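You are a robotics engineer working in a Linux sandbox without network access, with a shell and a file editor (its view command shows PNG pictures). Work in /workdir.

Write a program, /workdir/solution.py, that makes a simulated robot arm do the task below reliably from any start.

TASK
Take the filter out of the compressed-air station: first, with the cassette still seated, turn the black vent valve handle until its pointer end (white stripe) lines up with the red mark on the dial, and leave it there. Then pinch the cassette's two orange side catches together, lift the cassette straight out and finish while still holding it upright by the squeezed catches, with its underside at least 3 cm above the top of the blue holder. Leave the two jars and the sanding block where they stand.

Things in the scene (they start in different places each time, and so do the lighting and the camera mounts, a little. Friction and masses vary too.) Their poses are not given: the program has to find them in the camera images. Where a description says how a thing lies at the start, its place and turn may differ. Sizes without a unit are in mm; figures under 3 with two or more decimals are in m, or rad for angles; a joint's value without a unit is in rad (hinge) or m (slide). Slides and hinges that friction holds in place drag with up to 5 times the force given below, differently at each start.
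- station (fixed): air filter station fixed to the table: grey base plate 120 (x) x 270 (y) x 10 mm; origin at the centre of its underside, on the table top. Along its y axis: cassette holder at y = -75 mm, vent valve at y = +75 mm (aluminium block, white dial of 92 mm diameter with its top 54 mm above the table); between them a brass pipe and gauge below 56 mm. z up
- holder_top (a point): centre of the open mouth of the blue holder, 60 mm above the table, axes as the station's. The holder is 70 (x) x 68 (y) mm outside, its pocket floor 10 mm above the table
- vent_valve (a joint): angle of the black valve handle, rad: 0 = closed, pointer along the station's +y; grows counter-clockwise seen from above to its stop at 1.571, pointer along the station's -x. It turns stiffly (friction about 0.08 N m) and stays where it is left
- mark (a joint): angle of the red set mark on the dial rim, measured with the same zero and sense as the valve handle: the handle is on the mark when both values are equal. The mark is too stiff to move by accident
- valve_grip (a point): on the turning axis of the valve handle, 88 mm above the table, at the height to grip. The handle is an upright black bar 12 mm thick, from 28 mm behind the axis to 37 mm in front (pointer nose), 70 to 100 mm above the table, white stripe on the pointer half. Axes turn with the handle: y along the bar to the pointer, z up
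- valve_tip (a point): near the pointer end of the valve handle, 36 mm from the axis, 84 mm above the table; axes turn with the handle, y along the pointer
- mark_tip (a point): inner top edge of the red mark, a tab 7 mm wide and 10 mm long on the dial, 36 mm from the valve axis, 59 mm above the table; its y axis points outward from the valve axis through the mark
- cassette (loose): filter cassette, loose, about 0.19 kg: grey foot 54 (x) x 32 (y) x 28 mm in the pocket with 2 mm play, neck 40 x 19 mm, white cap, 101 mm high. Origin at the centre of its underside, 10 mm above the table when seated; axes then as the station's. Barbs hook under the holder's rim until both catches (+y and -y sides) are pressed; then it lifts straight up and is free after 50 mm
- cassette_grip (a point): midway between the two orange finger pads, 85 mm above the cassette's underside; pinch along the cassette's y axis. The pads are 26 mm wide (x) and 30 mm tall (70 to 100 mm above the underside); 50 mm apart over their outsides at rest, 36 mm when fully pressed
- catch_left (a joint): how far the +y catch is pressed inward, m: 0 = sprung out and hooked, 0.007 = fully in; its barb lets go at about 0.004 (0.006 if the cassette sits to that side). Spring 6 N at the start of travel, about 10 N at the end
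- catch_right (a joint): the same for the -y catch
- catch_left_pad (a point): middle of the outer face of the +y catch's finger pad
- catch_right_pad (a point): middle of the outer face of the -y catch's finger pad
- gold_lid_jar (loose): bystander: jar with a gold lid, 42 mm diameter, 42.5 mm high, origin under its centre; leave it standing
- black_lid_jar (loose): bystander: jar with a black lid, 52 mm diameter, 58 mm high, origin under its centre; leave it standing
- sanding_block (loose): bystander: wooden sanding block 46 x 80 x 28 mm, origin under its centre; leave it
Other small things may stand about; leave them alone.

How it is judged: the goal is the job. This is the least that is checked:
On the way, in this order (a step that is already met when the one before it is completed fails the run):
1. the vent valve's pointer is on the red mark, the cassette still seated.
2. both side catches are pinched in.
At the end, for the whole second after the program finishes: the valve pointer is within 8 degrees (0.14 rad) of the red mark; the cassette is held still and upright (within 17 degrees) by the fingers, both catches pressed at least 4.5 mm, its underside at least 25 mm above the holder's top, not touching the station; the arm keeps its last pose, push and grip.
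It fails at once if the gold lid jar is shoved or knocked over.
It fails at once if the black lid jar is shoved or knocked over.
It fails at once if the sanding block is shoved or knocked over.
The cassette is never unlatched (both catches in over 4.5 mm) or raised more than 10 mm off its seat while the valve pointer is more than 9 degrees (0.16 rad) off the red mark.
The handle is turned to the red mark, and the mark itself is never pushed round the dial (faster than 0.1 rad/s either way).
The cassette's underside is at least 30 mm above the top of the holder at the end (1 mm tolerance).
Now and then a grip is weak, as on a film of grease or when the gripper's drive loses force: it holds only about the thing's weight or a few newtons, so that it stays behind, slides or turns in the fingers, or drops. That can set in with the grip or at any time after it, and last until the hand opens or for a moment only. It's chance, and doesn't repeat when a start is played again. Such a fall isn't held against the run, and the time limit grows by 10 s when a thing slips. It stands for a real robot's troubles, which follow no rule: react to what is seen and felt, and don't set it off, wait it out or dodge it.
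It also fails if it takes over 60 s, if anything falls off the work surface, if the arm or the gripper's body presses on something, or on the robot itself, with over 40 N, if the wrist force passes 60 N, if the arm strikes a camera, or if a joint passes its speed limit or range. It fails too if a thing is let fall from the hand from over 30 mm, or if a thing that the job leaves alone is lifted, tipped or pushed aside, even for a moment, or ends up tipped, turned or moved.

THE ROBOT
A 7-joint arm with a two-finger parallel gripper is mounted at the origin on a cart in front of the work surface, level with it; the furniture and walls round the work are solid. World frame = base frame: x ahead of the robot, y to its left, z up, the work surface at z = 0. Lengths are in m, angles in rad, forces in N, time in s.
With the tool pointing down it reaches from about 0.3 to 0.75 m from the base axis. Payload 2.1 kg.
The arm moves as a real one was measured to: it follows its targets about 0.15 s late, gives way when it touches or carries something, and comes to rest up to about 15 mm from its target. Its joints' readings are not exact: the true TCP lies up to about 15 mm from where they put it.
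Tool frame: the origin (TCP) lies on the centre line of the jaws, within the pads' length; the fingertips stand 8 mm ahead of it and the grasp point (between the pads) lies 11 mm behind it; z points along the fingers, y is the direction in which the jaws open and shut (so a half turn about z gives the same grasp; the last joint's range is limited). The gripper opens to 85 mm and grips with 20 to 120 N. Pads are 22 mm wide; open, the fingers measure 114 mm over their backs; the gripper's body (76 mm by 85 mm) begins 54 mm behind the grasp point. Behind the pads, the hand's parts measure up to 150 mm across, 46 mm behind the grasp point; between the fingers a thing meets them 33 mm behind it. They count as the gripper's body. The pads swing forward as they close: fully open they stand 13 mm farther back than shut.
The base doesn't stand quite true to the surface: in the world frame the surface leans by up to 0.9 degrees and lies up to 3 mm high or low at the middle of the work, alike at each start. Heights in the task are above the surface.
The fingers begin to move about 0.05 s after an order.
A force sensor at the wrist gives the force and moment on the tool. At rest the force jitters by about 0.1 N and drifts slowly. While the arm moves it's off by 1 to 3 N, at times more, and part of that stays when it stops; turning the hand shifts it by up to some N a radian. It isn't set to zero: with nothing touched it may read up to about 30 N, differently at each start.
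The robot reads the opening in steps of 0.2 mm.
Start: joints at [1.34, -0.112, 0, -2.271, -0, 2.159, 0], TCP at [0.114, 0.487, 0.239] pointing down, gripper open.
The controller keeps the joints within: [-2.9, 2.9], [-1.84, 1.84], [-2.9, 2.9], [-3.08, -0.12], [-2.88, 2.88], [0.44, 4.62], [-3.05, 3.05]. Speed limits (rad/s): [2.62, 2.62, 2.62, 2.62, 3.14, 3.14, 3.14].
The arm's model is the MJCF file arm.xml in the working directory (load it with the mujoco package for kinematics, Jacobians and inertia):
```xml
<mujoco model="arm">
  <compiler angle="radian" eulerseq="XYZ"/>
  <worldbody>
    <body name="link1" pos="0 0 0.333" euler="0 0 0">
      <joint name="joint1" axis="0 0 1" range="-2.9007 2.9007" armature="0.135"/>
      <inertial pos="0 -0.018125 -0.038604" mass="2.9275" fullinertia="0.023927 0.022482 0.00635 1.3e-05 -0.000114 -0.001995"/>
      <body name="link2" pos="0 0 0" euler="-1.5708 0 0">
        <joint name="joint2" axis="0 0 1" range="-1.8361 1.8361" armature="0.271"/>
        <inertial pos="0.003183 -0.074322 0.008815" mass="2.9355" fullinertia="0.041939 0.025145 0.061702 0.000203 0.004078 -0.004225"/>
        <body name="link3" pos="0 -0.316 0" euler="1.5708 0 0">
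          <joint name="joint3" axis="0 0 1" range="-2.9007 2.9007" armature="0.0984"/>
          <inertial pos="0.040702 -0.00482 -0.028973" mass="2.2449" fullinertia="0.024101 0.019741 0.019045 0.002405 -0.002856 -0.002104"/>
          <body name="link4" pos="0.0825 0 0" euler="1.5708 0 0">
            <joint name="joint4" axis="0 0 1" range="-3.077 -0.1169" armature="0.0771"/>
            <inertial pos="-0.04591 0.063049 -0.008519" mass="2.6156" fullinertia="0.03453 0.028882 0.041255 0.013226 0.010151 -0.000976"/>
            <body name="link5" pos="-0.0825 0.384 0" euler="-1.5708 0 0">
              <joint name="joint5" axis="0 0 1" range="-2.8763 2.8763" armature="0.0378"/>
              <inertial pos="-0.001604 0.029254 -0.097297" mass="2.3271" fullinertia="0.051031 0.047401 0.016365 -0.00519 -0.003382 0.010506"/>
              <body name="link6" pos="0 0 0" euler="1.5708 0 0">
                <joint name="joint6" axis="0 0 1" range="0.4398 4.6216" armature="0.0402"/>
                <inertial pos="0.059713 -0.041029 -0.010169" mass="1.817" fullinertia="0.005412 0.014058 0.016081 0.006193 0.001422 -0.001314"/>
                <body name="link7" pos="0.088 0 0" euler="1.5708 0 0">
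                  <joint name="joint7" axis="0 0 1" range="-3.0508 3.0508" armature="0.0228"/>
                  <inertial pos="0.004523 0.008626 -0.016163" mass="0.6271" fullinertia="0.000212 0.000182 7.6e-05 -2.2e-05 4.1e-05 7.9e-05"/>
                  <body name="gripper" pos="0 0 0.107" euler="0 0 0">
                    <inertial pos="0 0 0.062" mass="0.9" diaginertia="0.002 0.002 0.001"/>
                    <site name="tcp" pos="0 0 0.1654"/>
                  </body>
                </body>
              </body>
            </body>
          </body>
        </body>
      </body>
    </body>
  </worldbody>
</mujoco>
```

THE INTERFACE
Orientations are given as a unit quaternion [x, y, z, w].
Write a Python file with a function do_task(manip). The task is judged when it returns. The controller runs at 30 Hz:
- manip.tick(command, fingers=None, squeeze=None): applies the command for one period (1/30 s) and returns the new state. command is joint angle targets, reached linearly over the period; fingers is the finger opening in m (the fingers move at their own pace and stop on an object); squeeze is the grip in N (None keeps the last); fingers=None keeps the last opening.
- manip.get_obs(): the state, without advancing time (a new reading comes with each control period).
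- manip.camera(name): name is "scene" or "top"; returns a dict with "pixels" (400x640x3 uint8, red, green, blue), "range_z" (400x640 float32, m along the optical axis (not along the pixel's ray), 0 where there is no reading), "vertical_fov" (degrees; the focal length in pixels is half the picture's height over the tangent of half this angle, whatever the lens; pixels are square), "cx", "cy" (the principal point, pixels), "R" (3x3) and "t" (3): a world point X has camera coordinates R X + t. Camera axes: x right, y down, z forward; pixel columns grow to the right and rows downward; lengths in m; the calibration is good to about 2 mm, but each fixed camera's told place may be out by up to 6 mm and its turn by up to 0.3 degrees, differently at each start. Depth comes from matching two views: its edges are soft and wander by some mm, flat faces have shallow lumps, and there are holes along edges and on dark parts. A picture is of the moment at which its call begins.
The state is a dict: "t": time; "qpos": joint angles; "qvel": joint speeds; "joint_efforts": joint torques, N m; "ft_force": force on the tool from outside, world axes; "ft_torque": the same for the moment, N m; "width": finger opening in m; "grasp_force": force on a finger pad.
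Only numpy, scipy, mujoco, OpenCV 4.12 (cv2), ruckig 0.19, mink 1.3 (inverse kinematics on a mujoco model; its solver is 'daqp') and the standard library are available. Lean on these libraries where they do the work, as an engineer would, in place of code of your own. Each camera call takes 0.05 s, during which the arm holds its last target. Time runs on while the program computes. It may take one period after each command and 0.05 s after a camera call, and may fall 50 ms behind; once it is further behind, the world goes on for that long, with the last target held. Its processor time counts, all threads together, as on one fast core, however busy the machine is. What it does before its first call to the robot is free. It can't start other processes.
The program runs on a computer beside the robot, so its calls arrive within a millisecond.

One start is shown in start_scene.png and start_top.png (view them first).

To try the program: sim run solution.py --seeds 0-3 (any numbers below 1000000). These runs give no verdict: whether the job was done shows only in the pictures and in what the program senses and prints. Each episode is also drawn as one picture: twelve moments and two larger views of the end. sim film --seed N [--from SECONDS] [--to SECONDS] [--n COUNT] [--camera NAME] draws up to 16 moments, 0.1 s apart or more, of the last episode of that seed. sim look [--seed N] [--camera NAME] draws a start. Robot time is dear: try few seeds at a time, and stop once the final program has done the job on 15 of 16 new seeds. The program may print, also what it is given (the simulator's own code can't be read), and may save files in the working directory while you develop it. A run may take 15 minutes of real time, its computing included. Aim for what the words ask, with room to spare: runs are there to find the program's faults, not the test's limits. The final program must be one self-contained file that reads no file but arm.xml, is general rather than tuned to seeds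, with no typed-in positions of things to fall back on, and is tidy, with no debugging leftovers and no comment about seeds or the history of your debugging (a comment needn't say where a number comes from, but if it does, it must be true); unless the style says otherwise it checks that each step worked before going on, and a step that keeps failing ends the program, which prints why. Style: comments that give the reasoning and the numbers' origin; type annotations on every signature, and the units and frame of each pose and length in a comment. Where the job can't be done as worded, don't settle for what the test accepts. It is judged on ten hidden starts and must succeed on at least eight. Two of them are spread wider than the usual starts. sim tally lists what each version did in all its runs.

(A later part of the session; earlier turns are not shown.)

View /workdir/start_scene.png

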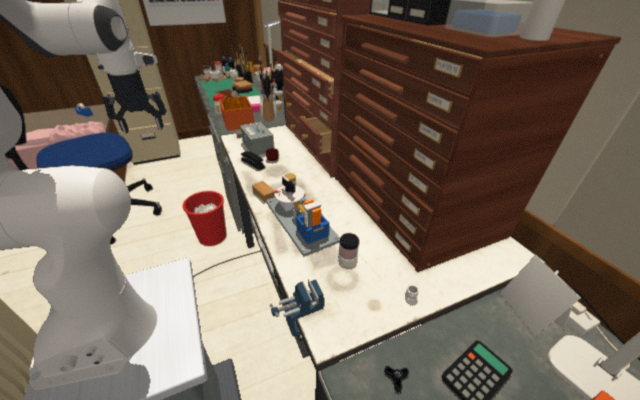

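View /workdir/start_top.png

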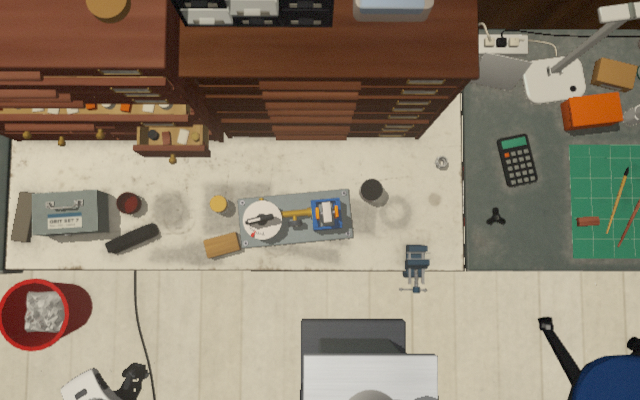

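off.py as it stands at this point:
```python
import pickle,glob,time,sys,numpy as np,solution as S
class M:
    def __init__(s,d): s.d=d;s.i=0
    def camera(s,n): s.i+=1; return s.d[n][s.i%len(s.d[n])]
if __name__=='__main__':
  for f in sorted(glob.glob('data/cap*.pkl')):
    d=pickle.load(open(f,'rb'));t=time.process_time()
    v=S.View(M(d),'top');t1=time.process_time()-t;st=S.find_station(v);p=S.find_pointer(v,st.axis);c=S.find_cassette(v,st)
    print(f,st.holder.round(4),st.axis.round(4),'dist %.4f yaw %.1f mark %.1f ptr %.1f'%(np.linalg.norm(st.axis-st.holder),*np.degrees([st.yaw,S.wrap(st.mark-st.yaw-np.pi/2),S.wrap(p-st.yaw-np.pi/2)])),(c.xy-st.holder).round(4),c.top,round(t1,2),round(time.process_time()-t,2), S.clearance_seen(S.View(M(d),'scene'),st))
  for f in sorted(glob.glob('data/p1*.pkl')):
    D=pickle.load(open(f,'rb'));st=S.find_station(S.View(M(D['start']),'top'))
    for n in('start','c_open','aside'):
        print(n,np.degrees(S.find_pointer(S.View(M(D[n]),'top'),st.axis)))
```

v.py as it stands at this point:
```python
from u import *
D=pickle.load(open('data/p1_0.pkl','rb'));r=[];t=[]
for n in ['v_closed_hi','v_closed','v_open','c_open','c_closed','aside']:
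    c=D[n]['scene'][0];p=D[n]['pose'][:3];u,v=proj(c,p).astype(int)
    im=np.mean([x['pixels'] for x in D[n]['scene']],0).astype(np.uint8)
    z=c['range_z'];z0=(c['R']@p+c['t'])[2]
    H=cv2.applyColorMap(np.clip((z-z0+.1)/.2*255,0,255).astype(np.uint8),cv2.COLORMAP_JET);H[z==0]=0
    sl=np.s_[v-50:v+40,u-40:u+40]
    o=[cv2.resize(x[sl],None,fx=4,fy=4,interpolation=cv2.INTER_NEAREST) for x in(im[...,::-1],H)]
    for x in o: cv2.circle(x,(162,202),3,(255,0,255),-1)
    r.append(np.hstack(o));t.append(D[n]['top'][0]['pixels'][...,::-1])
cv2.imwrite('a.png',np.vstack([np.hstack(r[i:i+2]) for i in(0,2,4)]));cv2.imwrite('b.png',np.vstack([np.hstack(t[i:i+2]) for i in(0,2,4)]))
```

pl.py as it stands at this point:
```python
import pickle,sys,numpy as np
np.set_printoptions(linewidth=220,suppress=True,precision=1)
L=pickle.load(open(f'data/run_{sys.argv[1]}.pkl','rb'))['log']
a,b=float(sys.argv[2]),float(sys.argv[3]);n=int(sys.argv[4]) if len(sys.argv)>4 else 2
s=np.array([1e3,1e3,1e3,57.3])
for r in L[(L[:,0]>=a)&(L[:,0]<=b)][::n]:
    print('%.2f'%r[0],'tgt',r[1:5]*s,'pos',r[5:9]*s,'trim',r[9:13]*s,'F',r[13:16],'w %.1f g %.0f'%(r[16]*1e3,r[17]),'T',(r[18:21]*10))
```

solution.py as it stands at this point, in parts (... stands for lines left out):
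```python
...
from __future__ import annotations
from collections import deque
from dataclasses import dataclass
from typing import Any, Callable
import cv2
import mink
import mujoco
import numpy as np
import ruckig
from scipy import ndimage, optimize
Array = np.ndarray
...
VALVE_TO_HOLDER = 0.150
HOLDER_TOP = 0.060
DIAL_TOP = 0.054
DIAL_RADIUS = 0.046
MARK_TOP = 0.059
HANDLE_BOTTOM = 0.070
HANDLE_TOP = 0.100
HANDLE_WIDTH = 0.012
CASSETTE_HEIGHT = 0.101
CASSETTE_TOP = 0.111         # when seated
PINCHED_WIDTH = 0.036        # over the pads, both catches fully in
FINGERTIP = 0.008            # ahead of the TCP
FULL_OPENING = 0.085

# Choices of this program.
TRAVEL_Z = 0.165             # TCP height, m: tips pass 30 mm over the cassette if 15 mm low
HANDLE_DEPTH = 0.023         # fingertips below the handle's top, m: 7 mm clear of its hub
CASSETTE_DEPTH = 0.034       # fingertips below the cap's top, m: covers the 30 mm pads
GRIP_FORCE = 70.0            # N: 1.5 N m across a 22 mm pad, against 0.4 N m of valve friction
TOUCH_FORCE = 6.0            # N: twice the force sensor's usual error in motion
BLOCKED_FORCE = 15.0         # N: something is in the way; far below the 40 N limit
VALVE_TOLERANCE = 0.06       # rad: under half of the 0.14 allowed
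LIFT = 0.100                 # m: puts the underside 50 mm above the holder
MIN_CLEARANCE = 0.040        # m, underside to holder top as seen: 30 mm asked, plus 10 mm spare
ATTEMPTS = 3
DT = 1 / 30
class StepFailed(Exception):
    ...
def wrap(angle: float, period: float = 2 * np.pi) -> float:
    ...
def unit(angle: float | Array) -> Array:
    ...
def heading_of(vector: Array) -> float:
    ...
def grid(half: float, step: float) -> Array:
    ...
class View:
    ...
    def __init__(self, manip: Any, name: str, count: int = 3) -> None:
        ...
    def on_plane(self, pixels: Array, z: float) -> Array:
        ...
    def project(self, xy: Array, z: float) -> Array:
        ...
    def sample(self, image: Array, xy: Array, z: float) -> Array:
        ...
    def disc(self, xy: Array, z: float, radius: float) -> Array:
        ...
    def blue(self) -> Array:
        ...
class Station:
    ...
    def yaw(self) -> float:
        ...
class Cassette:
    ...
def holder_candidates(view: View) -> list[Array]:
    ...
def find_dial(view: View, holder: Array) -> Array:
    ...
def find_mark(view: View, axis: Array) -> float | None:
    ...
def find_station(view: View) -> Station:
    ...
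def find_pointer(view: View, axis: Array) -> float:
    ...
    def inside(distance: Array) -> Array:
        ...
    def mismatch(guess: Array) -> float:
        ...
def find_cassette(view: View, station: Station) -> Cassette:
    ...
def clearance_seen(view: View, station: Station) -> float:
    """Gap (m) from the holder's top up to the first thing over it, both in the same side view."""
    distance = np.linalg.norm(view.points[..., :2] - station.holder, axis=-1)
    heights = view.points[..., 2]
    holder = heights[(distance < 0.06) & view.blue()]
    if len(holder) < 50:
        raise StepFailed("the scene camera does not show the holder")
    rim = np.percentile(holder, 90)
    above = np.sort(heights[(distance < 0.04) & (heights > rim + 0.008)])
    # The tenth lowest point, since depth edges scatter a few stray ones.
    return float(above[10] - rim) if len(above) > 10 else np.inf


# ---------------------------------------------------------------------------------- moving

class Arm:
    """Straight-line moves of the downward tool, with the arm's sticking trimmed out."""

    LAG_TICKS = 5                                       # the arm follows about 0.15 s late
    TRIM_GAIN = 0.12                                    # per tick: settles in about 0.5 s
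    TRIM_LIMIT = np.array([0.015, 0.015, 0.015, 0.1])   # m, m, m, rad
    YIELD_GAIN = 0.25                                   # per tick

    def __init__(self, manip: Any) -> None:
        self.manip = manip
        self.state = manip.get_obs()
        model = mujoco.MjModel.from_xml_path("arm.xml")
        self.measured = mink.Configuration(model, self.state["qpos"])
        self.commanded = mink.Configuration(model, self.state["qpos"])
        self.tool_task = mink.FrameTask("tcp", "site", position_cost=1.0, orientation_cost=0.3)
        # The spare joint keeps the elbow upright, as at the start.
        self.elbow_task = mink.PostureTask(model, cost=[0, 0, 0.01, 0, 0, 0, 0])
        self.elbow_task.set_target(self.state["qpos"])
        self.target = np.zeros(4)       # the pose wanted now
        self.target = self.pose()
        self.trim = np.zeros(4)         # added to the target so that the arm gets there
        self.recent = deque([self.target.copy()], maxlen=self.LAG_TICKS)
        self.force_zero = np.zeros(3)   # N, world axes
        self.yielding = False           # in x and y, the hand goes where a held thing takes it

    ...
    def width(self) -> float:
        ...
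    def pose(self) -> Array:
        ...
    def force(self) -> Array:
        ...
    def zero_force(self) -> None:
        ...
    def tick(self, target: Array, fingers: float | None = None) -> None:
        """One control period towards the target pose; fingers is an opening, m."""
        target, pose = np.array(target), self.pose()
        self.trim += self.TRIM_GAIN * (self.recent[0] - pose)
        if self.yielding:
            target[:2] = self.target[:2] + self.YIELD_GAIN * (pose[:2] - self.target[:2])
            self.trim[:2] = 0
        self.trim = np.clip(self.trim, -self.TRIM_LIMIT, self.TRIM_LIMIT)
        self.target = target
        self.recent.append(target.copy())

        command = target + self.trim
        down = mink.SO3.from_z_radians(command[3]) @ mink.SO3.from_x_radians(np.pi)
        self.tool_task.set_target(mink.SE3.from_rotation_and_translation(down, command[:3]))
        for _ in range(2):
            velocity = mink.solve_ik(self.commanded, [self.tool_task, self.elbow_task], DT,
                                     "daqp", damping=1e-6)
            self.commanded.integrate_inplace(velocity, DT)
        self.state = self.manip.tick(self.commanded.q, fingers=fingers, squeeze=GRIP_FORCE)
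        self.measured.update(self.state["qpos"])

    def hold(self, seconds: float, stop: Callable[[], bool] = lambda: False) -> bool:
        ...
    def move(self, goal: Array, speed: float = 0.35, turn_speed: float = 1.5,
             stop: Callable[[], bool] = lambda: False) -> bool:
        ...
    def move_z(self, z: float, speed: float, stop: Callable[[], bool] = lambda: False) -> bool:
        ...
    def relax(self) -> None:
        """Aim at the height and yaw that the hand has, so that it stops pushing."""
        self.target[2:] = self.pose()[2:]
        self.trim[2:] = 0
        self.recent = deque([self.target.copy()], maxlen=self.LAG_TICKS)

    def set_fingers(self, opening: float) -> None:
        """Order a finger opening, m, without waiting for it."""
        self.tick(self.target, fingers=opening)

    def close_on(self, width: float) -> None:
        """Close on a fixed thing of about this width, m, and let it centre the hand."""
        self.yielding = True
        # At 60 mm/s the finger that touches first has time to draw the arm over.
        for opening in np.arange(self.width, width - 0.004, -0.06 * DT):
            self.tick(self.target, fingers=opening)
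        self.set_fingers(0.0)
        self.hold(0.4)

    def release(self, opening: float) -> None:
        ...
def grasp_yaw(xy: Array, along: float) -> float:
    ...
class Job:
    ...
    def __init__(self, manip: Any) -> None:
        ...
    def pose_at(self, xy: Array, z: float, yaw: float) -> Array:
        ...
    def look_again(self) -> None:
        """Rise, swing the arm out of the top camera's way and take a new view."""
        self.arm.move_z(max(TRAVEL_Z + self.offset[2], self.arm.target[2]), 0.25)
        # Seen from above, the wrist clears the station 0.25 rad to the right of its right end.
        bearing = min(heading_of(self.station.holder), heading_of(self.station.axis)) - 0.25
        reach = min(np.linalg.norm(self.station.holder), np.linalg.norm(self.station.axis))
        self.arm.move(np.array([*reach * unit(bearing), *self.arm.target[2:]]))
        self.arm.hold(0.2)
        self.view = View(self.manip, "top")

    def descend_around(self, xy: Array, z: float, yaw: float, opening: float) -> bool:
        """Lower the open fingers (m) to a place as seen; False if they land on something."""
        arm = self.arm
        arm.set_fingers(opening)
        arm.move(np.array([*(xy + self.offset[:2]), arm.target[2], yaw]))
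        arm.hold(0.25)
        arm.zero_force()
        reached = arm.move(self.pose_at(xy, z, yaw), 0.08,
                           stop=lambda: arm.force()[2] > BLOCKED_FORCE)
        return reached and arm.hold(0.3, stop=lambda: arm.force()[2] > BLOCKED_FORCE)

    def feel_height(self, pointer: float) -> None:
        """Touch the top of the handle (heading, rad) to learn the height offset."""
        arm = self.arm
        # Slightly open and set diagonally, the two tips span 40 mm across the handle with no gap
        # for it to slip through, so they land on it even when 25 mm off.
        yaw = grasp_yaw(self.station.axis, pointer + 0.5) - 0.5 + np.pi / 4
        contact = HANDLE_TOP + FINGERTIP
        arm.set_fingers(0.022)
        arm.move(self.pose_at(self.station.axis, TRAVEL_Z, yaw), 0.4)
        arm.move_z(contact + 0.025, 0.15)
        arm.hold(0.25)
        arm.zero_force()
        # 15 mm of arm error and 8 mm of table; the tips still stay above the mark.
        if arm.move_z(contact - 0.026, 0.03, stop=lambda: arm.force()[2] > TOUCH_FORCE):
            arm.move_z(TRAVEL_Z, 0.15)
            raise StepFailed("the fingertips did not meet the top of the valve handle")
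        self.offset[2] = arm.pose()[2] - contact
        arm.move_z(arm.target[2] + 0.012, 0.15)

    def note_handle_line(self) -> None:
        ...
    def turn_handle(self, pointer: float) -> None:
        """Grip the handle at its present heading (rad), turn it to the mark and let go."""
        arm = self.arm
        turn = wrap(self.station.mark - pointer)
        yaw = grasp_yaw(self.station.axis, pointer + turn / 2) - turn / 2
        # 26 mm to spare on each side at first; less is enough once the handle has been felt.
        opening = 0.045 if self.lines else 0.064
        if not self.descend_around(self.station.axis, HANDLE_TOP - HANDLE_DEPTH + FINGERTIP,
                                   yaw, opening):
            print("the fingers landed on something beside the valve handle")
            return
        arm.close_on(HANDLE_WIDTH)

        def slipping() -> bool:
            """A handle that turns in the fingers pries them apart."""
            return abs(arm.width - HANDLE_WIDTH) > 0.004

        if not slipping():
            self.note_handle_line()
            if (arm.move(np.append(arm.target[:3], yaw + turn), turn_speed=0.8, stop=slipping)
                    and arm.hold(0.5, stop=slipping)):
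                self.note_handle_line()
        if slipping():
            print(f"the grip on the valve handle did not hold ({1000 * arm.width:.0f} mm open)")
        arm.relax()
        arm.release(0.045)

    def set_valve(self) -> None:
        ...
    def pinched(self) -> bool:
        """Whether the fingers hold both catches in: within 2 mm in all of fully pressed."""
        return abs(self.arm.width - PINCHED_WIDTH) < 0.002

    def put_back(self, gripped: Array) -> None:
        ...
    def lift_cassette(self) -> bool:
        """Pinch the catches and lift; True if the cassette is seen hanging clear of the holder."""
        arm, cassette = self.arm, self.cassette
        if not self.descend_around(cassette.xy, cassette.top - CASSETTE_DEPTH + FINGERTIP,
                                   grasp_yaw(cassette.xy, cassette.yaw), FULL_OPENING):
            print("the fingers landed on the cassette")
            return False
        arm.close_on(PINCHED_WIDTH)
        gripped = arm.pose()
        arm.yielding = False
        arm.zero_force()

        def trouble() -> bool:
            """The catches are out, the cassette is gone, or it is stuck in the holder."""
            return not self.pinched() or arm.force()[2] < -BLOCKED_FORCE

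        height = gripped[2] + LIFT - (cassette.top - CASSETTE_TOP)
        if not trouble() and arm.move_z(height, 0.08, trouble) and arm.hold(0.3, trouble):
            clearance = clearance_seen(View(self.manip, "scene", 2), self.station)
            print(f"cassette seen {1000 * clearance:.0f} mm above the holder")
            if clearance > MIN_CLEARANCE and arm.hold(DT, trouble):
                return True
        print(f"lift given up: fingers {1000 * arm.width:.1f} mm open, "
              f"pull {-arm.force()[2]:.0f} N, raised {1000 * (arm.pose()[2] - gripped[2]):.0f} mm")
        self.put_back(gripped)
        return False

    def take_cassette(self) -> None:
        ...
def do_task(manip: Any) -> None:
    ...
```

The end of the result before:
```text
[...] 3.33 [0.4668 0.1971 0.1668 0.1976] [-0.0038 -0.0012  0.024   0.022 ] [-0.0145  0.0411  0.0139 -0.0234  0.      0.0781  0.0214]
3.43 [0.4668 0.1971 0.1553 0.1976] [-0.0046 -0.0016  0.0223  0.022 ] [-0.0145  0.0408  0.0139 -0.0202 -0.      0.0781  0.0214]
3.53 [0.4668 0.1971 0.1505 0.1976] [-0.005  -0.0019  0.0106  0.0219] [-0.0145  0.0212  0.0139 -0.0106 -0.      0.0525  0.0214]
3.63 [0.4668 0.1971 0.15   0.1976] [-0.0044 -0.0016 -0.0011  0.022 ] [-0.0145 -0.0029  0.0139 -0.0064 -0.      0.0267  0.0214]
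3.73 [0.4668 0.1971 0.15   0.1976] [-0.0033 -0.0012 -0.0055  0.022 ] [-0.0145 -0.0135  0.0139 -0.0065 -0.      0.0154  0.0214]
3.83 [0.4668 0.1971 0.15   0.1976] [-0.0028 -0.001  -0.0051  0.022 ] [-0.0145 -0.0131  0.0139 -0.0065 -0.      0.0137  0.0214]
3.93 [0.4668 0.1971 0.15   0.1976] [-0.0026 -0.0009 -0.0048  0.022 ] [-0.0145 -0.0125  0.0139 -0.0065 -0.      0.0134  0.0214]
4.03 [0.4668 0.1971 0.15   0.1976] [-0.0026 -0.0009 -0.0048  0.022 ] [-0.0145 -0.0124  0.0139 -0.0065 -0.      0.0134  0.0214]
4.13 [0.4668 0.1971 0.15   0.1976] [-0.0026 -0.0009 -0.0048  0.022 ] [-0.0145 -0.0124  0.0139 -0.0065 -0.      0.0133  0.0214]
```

```bash
cd /workdir; python - <<'E'
s=open('solution.py').read()
def rep(a,b,n=1):
    global s
    assert s.count(a)==n,(a,s.count(a)); s=s.replace(a,b)
rep('''GRIP_FORCE = 70.0            # N: 1.5 N m across a 22 mm pad, against 0.4 N m of valve friction
''','''HANDLE_FORCE = 70.0          # N: 1.5 N m across a 22 mm pad, against 0.4 N m of valve friction
CATCH_FORCE = 30.0           # N: three times the catches' springs, yet easy on their stops
''')
rep('''    LAG_TICKS = 5                                       # the arm follows about 0.15 s late
    TRIM_GAIN = 0.12                                    # per tick: settles in about 0.5 s
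''','''    SETTLE_TICKS = 9                                    # twice the arm's lag of 0.15 s
    TRIM_GAIN = 0.1                                     # per tick; more overshoots with that lag
''')
rep("deque([self.target.copy()], maxlen=self.LAG_TICKS)\n        self.force_zero","deque([self.target.copy()], maxlen=self.SETTLE_TICKS)\n        self.force_zero")
rep('''        self.trim[2:] = 0
        self.recent = deque([self.target.copy()], maxlen=self.LAG_TICKS)
''','''        self.trim[2:] = 0
''')
rep('''        self.recent = deque([self.target.copy()], maxlen=self.LAG_TICKS)
''','')
rep('''        self.trim += self.TRIM_GAIN * (self.recent[0] - pose)
''','''        # While a target moves, the error is mostly lag, so only resting axes are trimmed.
        moved = np.ptp([*self.recent, target], axis=0)
        if moved[:2].max() < 0.002:
            self.trim += self.TRIM_GAIN * (target - pose) * (moved < 0.002)
''')
rep('''        self.yielding = False           #''','''        self.squeeze = HANDLE_FORCE     # N
        self.yielding = False           #''')
rep("squeeze=GRIP_FORCE","squeeze=self.squeeze")
rep('''    def close_on(self, width: float) -> None:
        """Close on a fixed thing of about this width, m, and let it centre the hand."""
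        self.yielding = True
''','''    def close_on(self, width: float, force: float) -> None:
        """Close with a force (N) on a fixed thing of about this width (m); it centres the hand."""
        self.squeeze, self.yielding = force, True
''')
rep("close_on(HANDLE_WIDTH)","close_on(HANDLE_WIDTH, HANDLE_FORCE)")
rep("close_on(PINCHED_WIDTH)","close_on(PINCHED_WIDTH, CATCH_FORCE)")
rep("clears the station 0.25 rad","clears the station 0.37 rad")
rep("heading_of(self.station.axis)) - 0.25","heading_of(self.station.axis)) - 0.37")
rep('''        arm.hold(0.25)
        arm.zero_force()
        reached''','''        arm.hold(0.4)
        arm.zero_force()
        reached''')
rep('''            if (arm.move(np.append(arm.target[:3], yaw + turn), turn_speed=0.8, stop=slipping)
                    and arm.hold(0.5, stop=slipping)):
                self.note_handle_line()
        if slipping():
            print(f"the grip on the valve handle did not hold ({1000 * arm.width:.0f} mm open)")
''','''            if arm.move(np.append(arm.target[:3], yaw + turn), turn_speed=0.8, stop=slipping):
                # The valve's friction holds the wrist back until the trim makes up for it.
                arm.hold(2.0, stop=lambda: slipping() or abs(yaw + turn - arm.pose()[3]) < 0.01)
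        if slipping():
            print(f"the grip on the valve handle did not hold ({1000 * arm.width:.0f} mm open)")
        else:
            self.note_handle_line()
''')
rep('''        """Whether the fingers hold both catches in: within 2 mm in all of fully pressed."""
        return abs(self.arm.width - PINCHED_WIDTH) < 0.002
''','''        """Whether the fingers hold both catches fully in."""
        # Stops and fingers give by a few mm under the grip; the bare cap would read 19 mm.
        return -0.010 < self.arm.width - PINCHED_WIDTH < 0.001
''')
open('solution.py','w').write(s)
E
cat solution.py wrap.txt > dev.py; sim run dev.py --seeds 1-3
```

```text
seed 1: ran (47.51 s, 0.33 s of it while the program computed)
  peaks (forces smoothed over 0.04 s; joint_speed as a share of its limit): {'wrist_N': 16.8, 'joint_speed': 0.43}
  printed:
    Station(holder=array([0.50436664, 0.05527635]), axis=array([0.46377103, 0.2002156 ]), mark=2.694851933619877) Cassette(xy=array([0.50336664, 0.05527635]), top=0.111, yaw=0.2730893918717232)
      [4.1] feel_height -> None off [0.  0.  8.9] pose [ 0.4664  0.2014  0.1209 -0.2494] w 22.0 F [ 0.4  0.8 -0.6]
      [6.6] descend_around -> True off [0.  0.  8.9] pose [ 0.4649  0.2004  0.0973 -1.0353] w 64.0 F [-0.1  0.6  0.3]
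      [7.9] note_handle_line -> None off [8.6 5.1 8.9] pose [ 0.4725  0.2055  0.0954 -1.0347] w 10.6 F [-0.9  0.9  4.1]
      [9.7] note_handle_line -> None off [13.8 -4.   8.9] pose [ 0.4679  0.2006  0.0951 -0.4538] w 10.6 F [-5.8 -6.9 15. ]
      [12.5] look_again -> None off [13.8 -4.   8.9] pose [ 0.4772 -0.1327  0.1732 -0.4886] w 45.0 F [-0.1 -2.1  0.6]
    valve pointer -0.9 degrees from the mark
      [15.7] descend_around -> True off [13.8 -4.   8.9] pose [0.5197 0.0519 0.0929 0.2751] w 85.1 F [ 0.2 -0.3 -0.7]
    cassette seen 21 mm above the holder
    lift given up: fingers 32.3 mm open, pull 5 N, raised 93 mm
      [21.6] put_back -> None off [13.8 -4.   8.9] pose [0.5232 0.05   0.098  0.2724] w 84.5 F [0.  0.5 2.7]
      [21.6] lift_cassette -> False off [13.8 -4.   8.9] pose [0.5232 0.05   0.098  0.2724] w 84.5 F [0.  0.5 2.7]
      [23.6] look_again -> None off [13.8 -4.   8.9] pose [ 0.4828 -0.1317  0.174   0.2701] w 85.1 F [-0.   0.2  2.3]
      [26.9] descend_around -> True off [13.8 -4.   8.9] pose [0.5222 0.0517 0.0928 0.2696] w 85.1 F [0.  0.  0.3]
    cassette seen 27 mm above the holder
    lift given up: fingers 32.3 mm open, pull 6 N, raised 94 mm
      [32.8] put_back -> None off [13.8 -4.   8.9] pose [0.5256 0.0496 0.0978 0.2651] w 84.5 F [-0.1 -0.   2.5]
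      [32.8] lift_cassette -> False off [13.8 -4.   8.9] pose [0.5256 0.0496 0.0978 0.2651] w 84.5 F [-0.1 -0.   2.5]
      [34.8] look_again -> None off [13.8 -4.   8.9] pose [ 0.4826 -0.1318  0.1742  0.2298] w 85.1 F [0.  0.1 2. ]
      [38.0] descend_around -> True off [13.8 -4.   8.9] pose [0.5209 0.0517 0.0928 0.2712] w 85.1 F [0.3 0.8 0.5]
    cassette seen 27 mm above the holder
    lift given up: fingers 32.3 mm open, pull 6 N, raised 94 mm
      [44.0] put_back -> None off [13.8 -4.   8.9] pose [0.5247 0.0493 0.0977 0.2696] w 84.5 F [ 0.5 -0.3  2.2]
      [44.0] lift_cassette -> False off [13.8 -4.   8.9] pose [0.5247 0.0493 0.0977 0.2696] w 84.5 F [ 0.5 -0.3  2.2]
      [46.0] look_again -> None off [13.8 -4.   8.9] pose [ 0.4827 -0.1316  0.1743  0.23  ] w 85.1 F [ 0.  -0.1  1.7]
    stopped: the cassette does not come out, or does not stay in the fingers
    log 80815
seed 2: ran (48.28 s, 0.33 s of it while the program computed)
  peaks (forces smoothed over 0.04 s; joint_speed as a share of its limit): {'wrist_N': 9.86, 'joint_speed': 0.43}
  printed:
    Station(holder=array([0.45900601, 0.07138856]), axis=array([0.4952943 , 0.21843292]), mark=2.3650538237465564) Cassette(xy=array([0.45800601, 0.07338856]), top=0.111, yaw=-0.24195012891177736)
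      [4.5] feel_height -> None off [0. 0. 9.] pose [ 0.4975  0.22    0.1209 -0.9238] w 22.0 F [-0.8  0.8  0.6]
      [7.0] descend_around -> True off [0. 0. 9.] pose [ 0.4962  0.2186  0.0978 -1.71  ] w 64.0 F [ 0.3  0.2 -0. ]
      [8.4] note_handle_line -> None off [ 5.1 -0.8  9. ] pose [ 0.5002  0.2153  0.0939 -1.7182] w 10.7 F [ 1.5 -0.9  2.4]
      [10.6] note_handle_line -> None off [5.3 0.2 9. ] pose [ 0.5031  0.2161  0.0939 -0.7841] w 10.7 F [ 2.1 -0.6 -2.3]
      [13.3] look_again -> None off [5.3 0.2 9. ] pose [ 0.4453 -0.1028  0.1726 -0.8144] w 45.0 F [ 0.4 -1.2 -0.4]
    valve pointer -1.1 degrees from the mark
      [16.5] descend_around -> True off [5.3 0.2 9. ] pose [ 0.4638  0.074   0.0925 -0.2404] w 85.1 F [0.9 0.2 0. ]
    cassette seen 25 mm above the holder
    lift given up: fingers 32.4 mm open, pull 3 N, raised 95 mm
      [22.4] put_back -> None off [5.3 0.2 9. ] pose [ 0.4668  0.0726  0.0973 -0.2435] w 84.5 F [ 0.4 -0.2  2.8]
      [22.4] lift_cassette -> False off [5.3 0.2 9. ] pose [ 0.4668  0.0726  0.0973 -0.2435] w 84.5 F [ 0.4 -0.2  2.8]
      [24.4] look_again -> None off [5.3 0.2 9. ] pose [ 0.4466 -0.1001  0.1738 -0.2466] w 85.1 F [ 0.2 -0.3  2.4]
      [27.6] descend_around -> True off [5.3 0.2 9. ] pose [ 0.4662  0.0722  0.093  -0.2453] w 85.1 F [ 0.1  0.5 -0.1]
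    cassette seen 30 mm above the holder
    lift given up: fingers 32.4 mm open, pull 5 N, raised 96 mm
      [33.5] put_back -> None off [5.3 0.2 9. ] pose [ 0.468   0.072   0.0969 -0.2439] w 84.5 F [-0.2  0.3  2.6]
      [33.5] lift_cassette -> False off [5.3 0.2 9. ] pose [ 0.468   0.072   0.0969 -0.2439] w 84.5 F [-0.2  0.3  2.6]
      [35.6] look_again -> None off [5.3 0.2 9. ] pose [ 0.4471 -0.101   0.1736 -0.2587] w 85.1 F [-0.3  0.4  2.2]
      [38.8] descend_around -> True off [5.3 0.2 9. ] pose [ 0.4661  0.0722  0.0929 -0.2448] w 85.1 F [-0.1  0.2 -0.2]
    cassette seen 22 mm above the holder
    lift given up: fingers 32.4 mm open, pull 4 N, raised 96 mm
      [44.7] put_back -> None off [5.3 0.2 9. ] pose [ 0.4674  0.0721  0.0968 -0.2454] w 84.5 F [0.2 0.1 2.7]
      [44.7] lift_cassette -> False off [5.3 0.2 9. ] pose [ 0.4674  0.0721  0.0968 -0.2454] w 84.5 F [0.2 0.1 2.7]
      [46.8] look_again -> None off [5.3 0.2 9. ] pose [ 0.4469 -0.1016  0.1735 -0.2444] w 85.1 F [-0.2  0.2  2.4]
    stopped: the cassette does not come out, or does not stay in the fingers
    log 92344
seed 3: ran (48.42 s, 0.3 s of it while the program computed)
  peaks (forces smoothed over 0.04 s; joint_speed as a share of its limit): {'wrist_N': 14.72, 'joint_speed': 0.43}
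  printed:
    Station(holder=array([0.49804115, 0.10895032]), axis=array([0.47249393, 0.25842148]), mark=2.9649306485634788) Cassette(xy=array([0.49704115, 0.10995032]), top=0.111, yaw=0.16928168029358082)
      [4.2] feel_height -> None off [0.  0.  9.4] pose [ 0.4748  0.2597  0.1215 -0.4754] w 22.0 F [1.1 0.1 0.7]
      [6.7] descend_around -> True off [0.  0.  9.4] pose [ 0.4734  0.2587  0.098  -1.261 ] w 64.0 F [-0.3  0.1 -0.1]
      [8.1] note_handle_line -> None off [11.4  3.6  9.4] pose [ 0.4842  0.2617  0.0965 -1.2654] w 10.6 F [-0.2 -0.8  3.9]
      [10.5] note_handle_line -> None off [10.4  7.1  9.4] pose [ 0.4869  0.2648  0.0962 -0.1856] w 10.6 F [-1.7 -0.9 14. ]
      [13.3] look_again -> None off [10.4  7.1  9.4] pose [ 0.49   -0.0819  0.1764 -0.2189] w 45.0 F [ 0.9 -0.1 -0.3]
    valve pointer -0.6 degrees from the mark
      [16.5] descend_around -> True off [10.4  7.1  9.4] pose [0.5081 0.1174 0.093  0.1705] w 85.1 F [ 0.4 -0.3  0.2]
    cassette seen 22 mm above the holder
    lift given up: fingers 32.4 mm open, pull 3 N, raised 96 mm
      [22.4] put_back -> None off [10.4  7.1  9.4] pose [0.5115 0.1168 0.0972 0.1687] w 84.5 F [0.1 0.4 2.8]
      [22.4] lift_cassette -> False off [10.4  7.1  9.4] pose [0.5115 0.1168 0.0972 0.1687] w 84.5 F [0.1 0.4 2.8]
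      [24.4] look_again -> None off [10.4  7.1  9.4] pose [ 0.4974 -0.0815  0.1751  0.1517] w 85.1 F [-0.3  0.1  2.8]
      [27.7] descend_around -> True off [10.4  7.1  9.4] pose [0.5112 0.1179 0.0934 0.1666] w 85.1 F [-0.3 -0.6 -0.5]
    cassette seen 21 mm above the holder
    lift given up: fingers 32.4 mm open, pull 5 N, raised 95 mm
      [33.6] put_back -> None off [10.4  7.1  9.4] pose [0.5142 0.1171 0.0978 0.1692] w 84.5 F [-0.1 -0.2  2. ]
      [33.6] lift_cassette -> False off [10.4  7.1  9.4] pose [0.5142 0.1171 0.0978 0.1692] w 84.5 F [-0.1 -0.2  2. ]
      [35.7] look_again -> None off [10.4  7.1  9.4] pose [ 0.4975 -0.0815  0.1749  0.1284] w 85.1 F [ 0.9 -0.2  2.4]
      [38.9] descend_around -> True off [10.4  7.1  9.4] pose [0.5111 0.1179 0.0933 0.1676] w 85.1 F [-0.7 -0.  -0.7]
    cassette seen 24 mm above the holder
    lift given up: fingers 32.4 mm open, pull 5 N, raised 95 mm
      [44.8] put_back -> None off [10.4  7.1  9.4] pose [0.514  0.1169 0.0977 0.1673] w 84.5 F [0.2 0.4 2.7]
      [44.8] lift_cassette -> False off [10.4  7.1  9.4] pose [0.514  0.1169 0.0977 0.1673] w 84.5 F [0.2 0.4 2.7]
      [46.9] look_again -> None off [10.4  7.1  9.4] pose [ 0.4976 -0.0822  0.1749  0.1508] w 85.1 F [0.2 0.3 2.5]
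    stopped: the cassette does not come out, or does not stay in the fingers
    log 98623
seed 1 drawn, picture: /workdir/pics/film_13_1.png
seed 2 drawn, picture: /workdir/pics/film_13_2.png
seed 3 drawn, picture: /workdir/pics/film_13_3.png
3 run
```

```bash
cd /workdir; cat > v.py <<'E'
import pickle,numpy as np,cv2,solution as S
from off import M
r=[]
for k in ('80815','92344','98623'):
    sh=pickle.load(open(f'data/run_{k}.pkl','rb'))['shots']
    st=S.find_station(S.View(M({'top':[s[2] for s in sh[:3]]}),'top'))
    sc=[s[2] for s in sh if s[0]=='scene'][:2]
    v=S.View(M({'scene':sc}),'scene',2)
    u,w=v.project(st.holder,.12).astype(int);sl=np.s_[w-50:w+50,u-40:u+40]
    h=v.points[...,2];H=cv2.applyColorMap(np.clip(np.nan_to_num(h)/.22*255,0,255).astype(np.uint8),cv2.COLORMAP_JET);H[v.depth==0]=0
    d=np.linalg.norm(v.points[...,:2]-st.holder,axis=-1)
    side=np.full((500,400,3),255,np.uint8);m=d<.07
    dirn=st.holder-v.eye[:2];dirn/=np.linalg.norm(dirn)
    for p,c in zip(v.points[m],v.rgb[m]):
        cv2.circle(side,(int(200+(p[:2]-st.holder)@dirn*2000),int(480-p[2]*2000)),2,(c[::-1]*.8).tolist(),-1)
    for z in(.06,.09,.11): cv2.line(side,(0,int(480-z*2000)),(400,int(480-z*2000)),(0,200,0))
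    r.append(np.hstack([cv2.resize(x[sl],None,fx=5,fy=5,interpolation=cv2.INTER_NEAREST) for x in(v.rgb[...,::-1].astype(np.uint8),H)]+[side]))
cv2.imwrite('a.png',np.vstack(r))
E
python v.py; python pl.py 80815 15.6 21.6 4
```

View /workdir/a.png

```text
15.62 tgt [517.2  51.3  93.9  15.6] pos [519.7  52.   92.9  15.8] trim [ 4.  -0.8  2.2  0.8] F [ 0.1 -0.4 -0.8] w 85.1 g 0 T [-0.5  0.4 -2.2]
15.76 tgt [518.3  51.5  93.9  15.6] pos [519.8  51.8  92.9  15.8] trim [0.  0.  2.6 0.7] F [-0.  -0.2 -0.6] w 85.1 g 0 T [-0.7  0.6 -2.2]
15.89 tgt [519.2  51.7  93.9  15.6] pos [519.2  51.9  92.5  15.8] trim [0.  0.  3.  0.7] F [-0.3 -0.3 -1. ] w 78.0 g 0 T [-0.6  0.6 -2.1]
16.02 tgt [519.2  51.9  93.9  15.6] pos [519.2  52.   92.5  15.8] trim [0.  0.  3.2 0.7] F [-0.3 -0.3 -0.4] w 69.9 g 0 T [-0.6  0.4 -2.2]
16.16 tgt [519.2  52.   93.9  15.6] pos [519.1  52.1  92.5  15.8] trim [0.  0.  3.7 0.6] F [-0.2 -0.3 -0.7] w 62.0 g 0 T [-0.6  0.5 -2.2]
16.29 tgt [519.2  52.   93.9  15.6] pos [519.9  51.   93.4  15.7] trim [0.  0.  4.2 0.6] F [ 0.8 -4.5  1.9] w 54.0 g 2 T [-14.8  -1.1  -1.7]
16.43 tgt [520.   50.4  93.9  15.6] pos [520.8  49.3  95.1  15.5] trim [0.  0.  4.1 0.6] F [-1.  -1.3  3.4] w 46.1 g 7 T [-1.5  4.3 -2.3]
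16.56 tgt [520.7  50.   93.9  15.6] pos [521.2  50.1  96.2  15.6] trim [0.  0.  3.9 0.6] F [-1.3 -1.5  3.7] w 38.1 g 9 T [-2.9  5.  -2.1]
16.69 tgt [521.2  50.   93.9  15.6] pos [521.6  49.9  97.2  15.6] trim [0.  0.  2.8 0.6] F [-0.1 -0.5  1.2] w 32.4 g 30 T [-1.4  0.6 -2.1]
16.82 tgt [521.5  50.   93.9  15.6] pos [521.6  50.   97.2  15.6] trim [0.  0.  1.4 0.6] F [ 0.2 -0.7  1.3] w 32.4 g 30 T [-1.4 -0.1 -2.1]
16.96 tgt [521.6  50.   93.9  15.6] pos [521.6  50.   97.2  15.6] trim [0.  0.  0.1 0.6] F [ 0.6 -0.7  2. ] w 32.4 g 30 T [-1.3 -0.7 -2.2]
17.09 tgt [521.6  50.   94.2  15.6] pos [521.6  50.   97.2  15.6] trim [ 0.   0.  -1.2  0.7] F [ 0.2 -0.1  0.5] w 32.4 g 30 T [-1.3 -1.2 -2.2]
17.23 tgt [521.6  50.  100.6  15.6] pos [521.6  50.   97.2  15.6] trim [ 0.   0.  -1.5  0.7] F [0.1 0.  0.9] w 32.4 g 30 T [-1.4 -0.8 -2.1]
17.36 tgt [521.6  50.  111.3  15.6] pos [521.7  50.   97.4  15.6] trim [ 0.   0.  -1.5  0.7] F [-0.5  0.  -3.6] w 32.4 g 30 T [-1.4  0.3 -2.1]
17.49 tgt [521.6  50.  122.   15.6] pos [522.5  50.   99.3  15.6] trim [-0.1 -0.  -1.5  0.7] F [-3.1 -0.6 -5.8] w 32.3 g 30 T [-3.3 10.8 -2.5]
17.62 tgt [521.6  50.  132.6  15.6] pos [522.3  50.  105.9  15.6] trim [-0.4 -0.  -1.5  0.7] F [-3.5 -0.1 -6.1] w 32.3 g 30 T [-3.   9.9 -2.6]
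17.76 tgt [521.6  50.  143.3  15.6] pos [521.9  49.9 117.7  15.6] trim [-0.7 -0.  -1.5  0.7] F [-3.  -0.1 -5.3] w 32.3 g 30 T [-2.8  8.8 -2.6]
17.89 tgt [521.6  50.  154.   15.6] pos [521.4  49.8 130.6  15.6] trim [-0.7 -0.  -1.5  0.7] F [-1.9  0.5 -4.7] w 32.3 g 30 T [-2.3  7.6 -2.4]
18.02 tgt [521.6  50.  164.6  15.6] pos [521.1  49.8 142.3  15.6] trim [-0.6  0.1 -1.5  0.8] F [-2.3  0.1 -5.4] w 32.3 g 30 T [-2.3  7.4 -2.5]
18.16 tgt [521.6  50.  175.3  15.6] pos [523.1  50.  153.4  15.6] trim [-0.5  0.1 -1.5  0.8] F [-0.6  0.5 -4.6] w 32.3 g 30 T [-0.4  0.8 -2.2]
18.29 tgt [521.6  50.  186.   15.6] pos [525.8  50.2 165.   15.6] trim [-1.6  0.1 -1.5  0.8] F [-0.1  0.5 -5. ] w 32.3 g 30 T [-0.4  0.9 -2.3]
18.43 tgt [521.6  50.  195.4  15.6] pos [525.4  50.1 175.3  15.6] trim [-3.3 -0.  -1.5  0.8] F [-0.6  0.5 -4.7] w 32.3 g 30 T [-0.5  0.9 -2.2]
18.56 tgt [521.6  50.  197.2  15.6] pos [523.7  50.  184.9  15.6] trim [-4.6 -0.  -1.5  0.8] F [-0.8  0.1 -4.3] w 32.3 g 30 T [-0.5  0.9 -2.3]
18.69 tgt [521.6  50.  197.2  15.6] pos [521.9  49.8 190.2  15.6] trim [-5.1 -0.  -1.5  0.8] F [-0.4  0.1 -4. ] w 32.3 g 30 T [-0.6  1.2 -2.2]
18.82 tgt [521.6  50.  197.2  15.6] pos [521.2  49.9 190.5  15.6] trim [-5.2  0.   1.2  0.8] F [-0.3  0.2 -4.6] w 32.3 g 30 T [-0.5  1.  -2.3]
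19.06 tgt [521.6  50.  197.2  15.6] pos [521.1  49.9 190.6  15.6] trim [-5.   0.1  3.9  0.8] F [-0.4  0.1 -5. ] w 32.3 g 30 T [-0.5  0.9 -2.4]
19.19 tgt [521.6  50.  194.9  15.6] pos [521.   49.9 191.7  15.6] trim [-4.8  0.1  5.7  0.8] F [-0.2 -0.   0.1] w 32.3 g 30 T [-0.5  1.  -2.2]
19.32 tgt [521.6  50.  187.2  15.6] pos [520.9  49.9 193.   15.6] trim [-4.5  0.1  5.7  0.8] F [0.4 0.1 0.6] w 32.3 g 30 T [-0.5  0.5 -2.3]
19.46 tgt [521.6  50.  179.2  15.6] pos [519.7  49.8 191.3  15.6] trim [-4.1  0.2  5.7  0.8] F [ 0.4 -0.2  1. ] w 32.3 g 30 T [-0.5  0.6 -2.2]
19.59 tgt [521.6  50.  171.2  15.6] pos [516.3  49.5 184.5  15.6] trim [-2.9  0.3  5.7  0.8] F [-0.5 -0.1  0.5] w 32.3 g 30 T [-0.5  0.8 -2.2]
19.73 tgt [521.6  50.  163.2  15.6] pos [514.   49.3 175.9  15.6] trim [-0.3  0.5  5.7  0.8] F [-0.5  0.2  0.3] w 32.3 g 30 T [-0.5  0.8 -2.2]
19.86 tgt [521.6  50.  155.2  15.6] pos [515.4  49.4 167.6  15.6] trim [2.6 0.8 5.7 0.8] F [-0.  -0.1 -0. ] w 32.3 g 30 T [-0.6  0.4 -2.2]
19.99 tgt [521.6  50.  147.2  15.6] pos [517.7  49.7 159.2  15.6] trim [4.7 1.  5.7 0.8] F [-0.4  0.   0.3] w 32.3 g 30 T [-0.5  0.3 -2.3]
20.12 tgt [521.6  50.  139.2  15.6] pos [519.6  49.9 151.   15.6] trim [6.  1.1 5.7 0.8] F [-0.4  0.8  0.7] w 32.3 g 30 T [-0.5  0.2 -2.1]
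20.26 tgt [521.6  50.  131.2  15.6] pos [521.1  50.  143.   15.6] trim [6.5 1.1 5.7 0.8] F [0.4 0.6 0.3] w 32.3 g 30 T [-0.5  0.4 -2.2]
20.39 tgt [521.6  50.  123.2  15.6] pos [522.2  50.2 135.3  15.6] trim [6.5 1.  5.7 0.8] F [0.2 0.  0.6] w 32.3 g 30 T [-0.5  0.3 -2.3]
20.52 tgt [521.6  50.  115.2  15.6] pos [522.7  50.2 127.5  15.6] trim [6.2 0.9 5.7 0.8] F [-0.3  0.4  0.9] w 32.3 g 30 T [-1.   1.7 -2.3]
20.66 tgt [521.6  50.  107.2  15.6] pos [522.7  50.3 119.5  15.6] trim [5.7 0.8 5.7 0.8] F [-0.6 -0.4  0.6] w 32.3 g 30 T [-0.9  1.6 -2.3]
20.79 tgt [521.6  50.   99.5  15.6] pos [522.7  50.3 111.4  15.6] trim [5.3 0.7 5.7 0.8] F [-0.3  0.3  1. ] w 32.3 g 30 T [-0.9  0.6 -2.3]
20.93 tgt [521.6  50.   97.2  15.6] pos [522.6  50.3 103.6  15.6] trim [4.8 0.6 5.7 0.8] F [-0.1 -0.3  0.2] w 32.3 g 30 T [-1.3  0.2 -2.2]
21.06 tgt [521.6  50.   97.2  15.6] pos [522.7  50.3  99.1  15.6] trim [4.4 0.4 5.7 0.8] F [-0.3 -0.4  0.2] w 32.3 g 30 T [-1.6  0.7 -2.3]
21.19 tgt [521.6  50.   97.2  15.6] pos [522.7  50.3  98.7  15.6] trim [4.  0.3 5.2 0.7] F [-0.2 -0.2  0.3] w 32.3 g 30 T [-1.7  1.3 -2.3]
21.32 tgt [521.6  50.   97.2  15.6] pos [522.2  50.3  98.2  15.7] trim [3.5 0.1 4.6 0.7] F [ 0.2 -3.3 -1.2] w 48.0 g 3 T [-11.2  -1.3  -2.1]
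21.46 tgt [521.6  50.   97.2  15.6] pos [522.9  49.9  97.9  15.6] trim [3.3 0.1 4.4 0.7] F [-0.1  0.4  2.7] w 67.5 g 0 T [-0.7  0.4 -2.2]
21.59 tgt [521.6  50.   97.2  15.6] pos [523.2  50.   98.   15.6] trim [2.7 0.1 4.1 0.7] F [0.  0.5 2.7] w 84.5 g 0 T [-0.5  0.5 -2.2]
```

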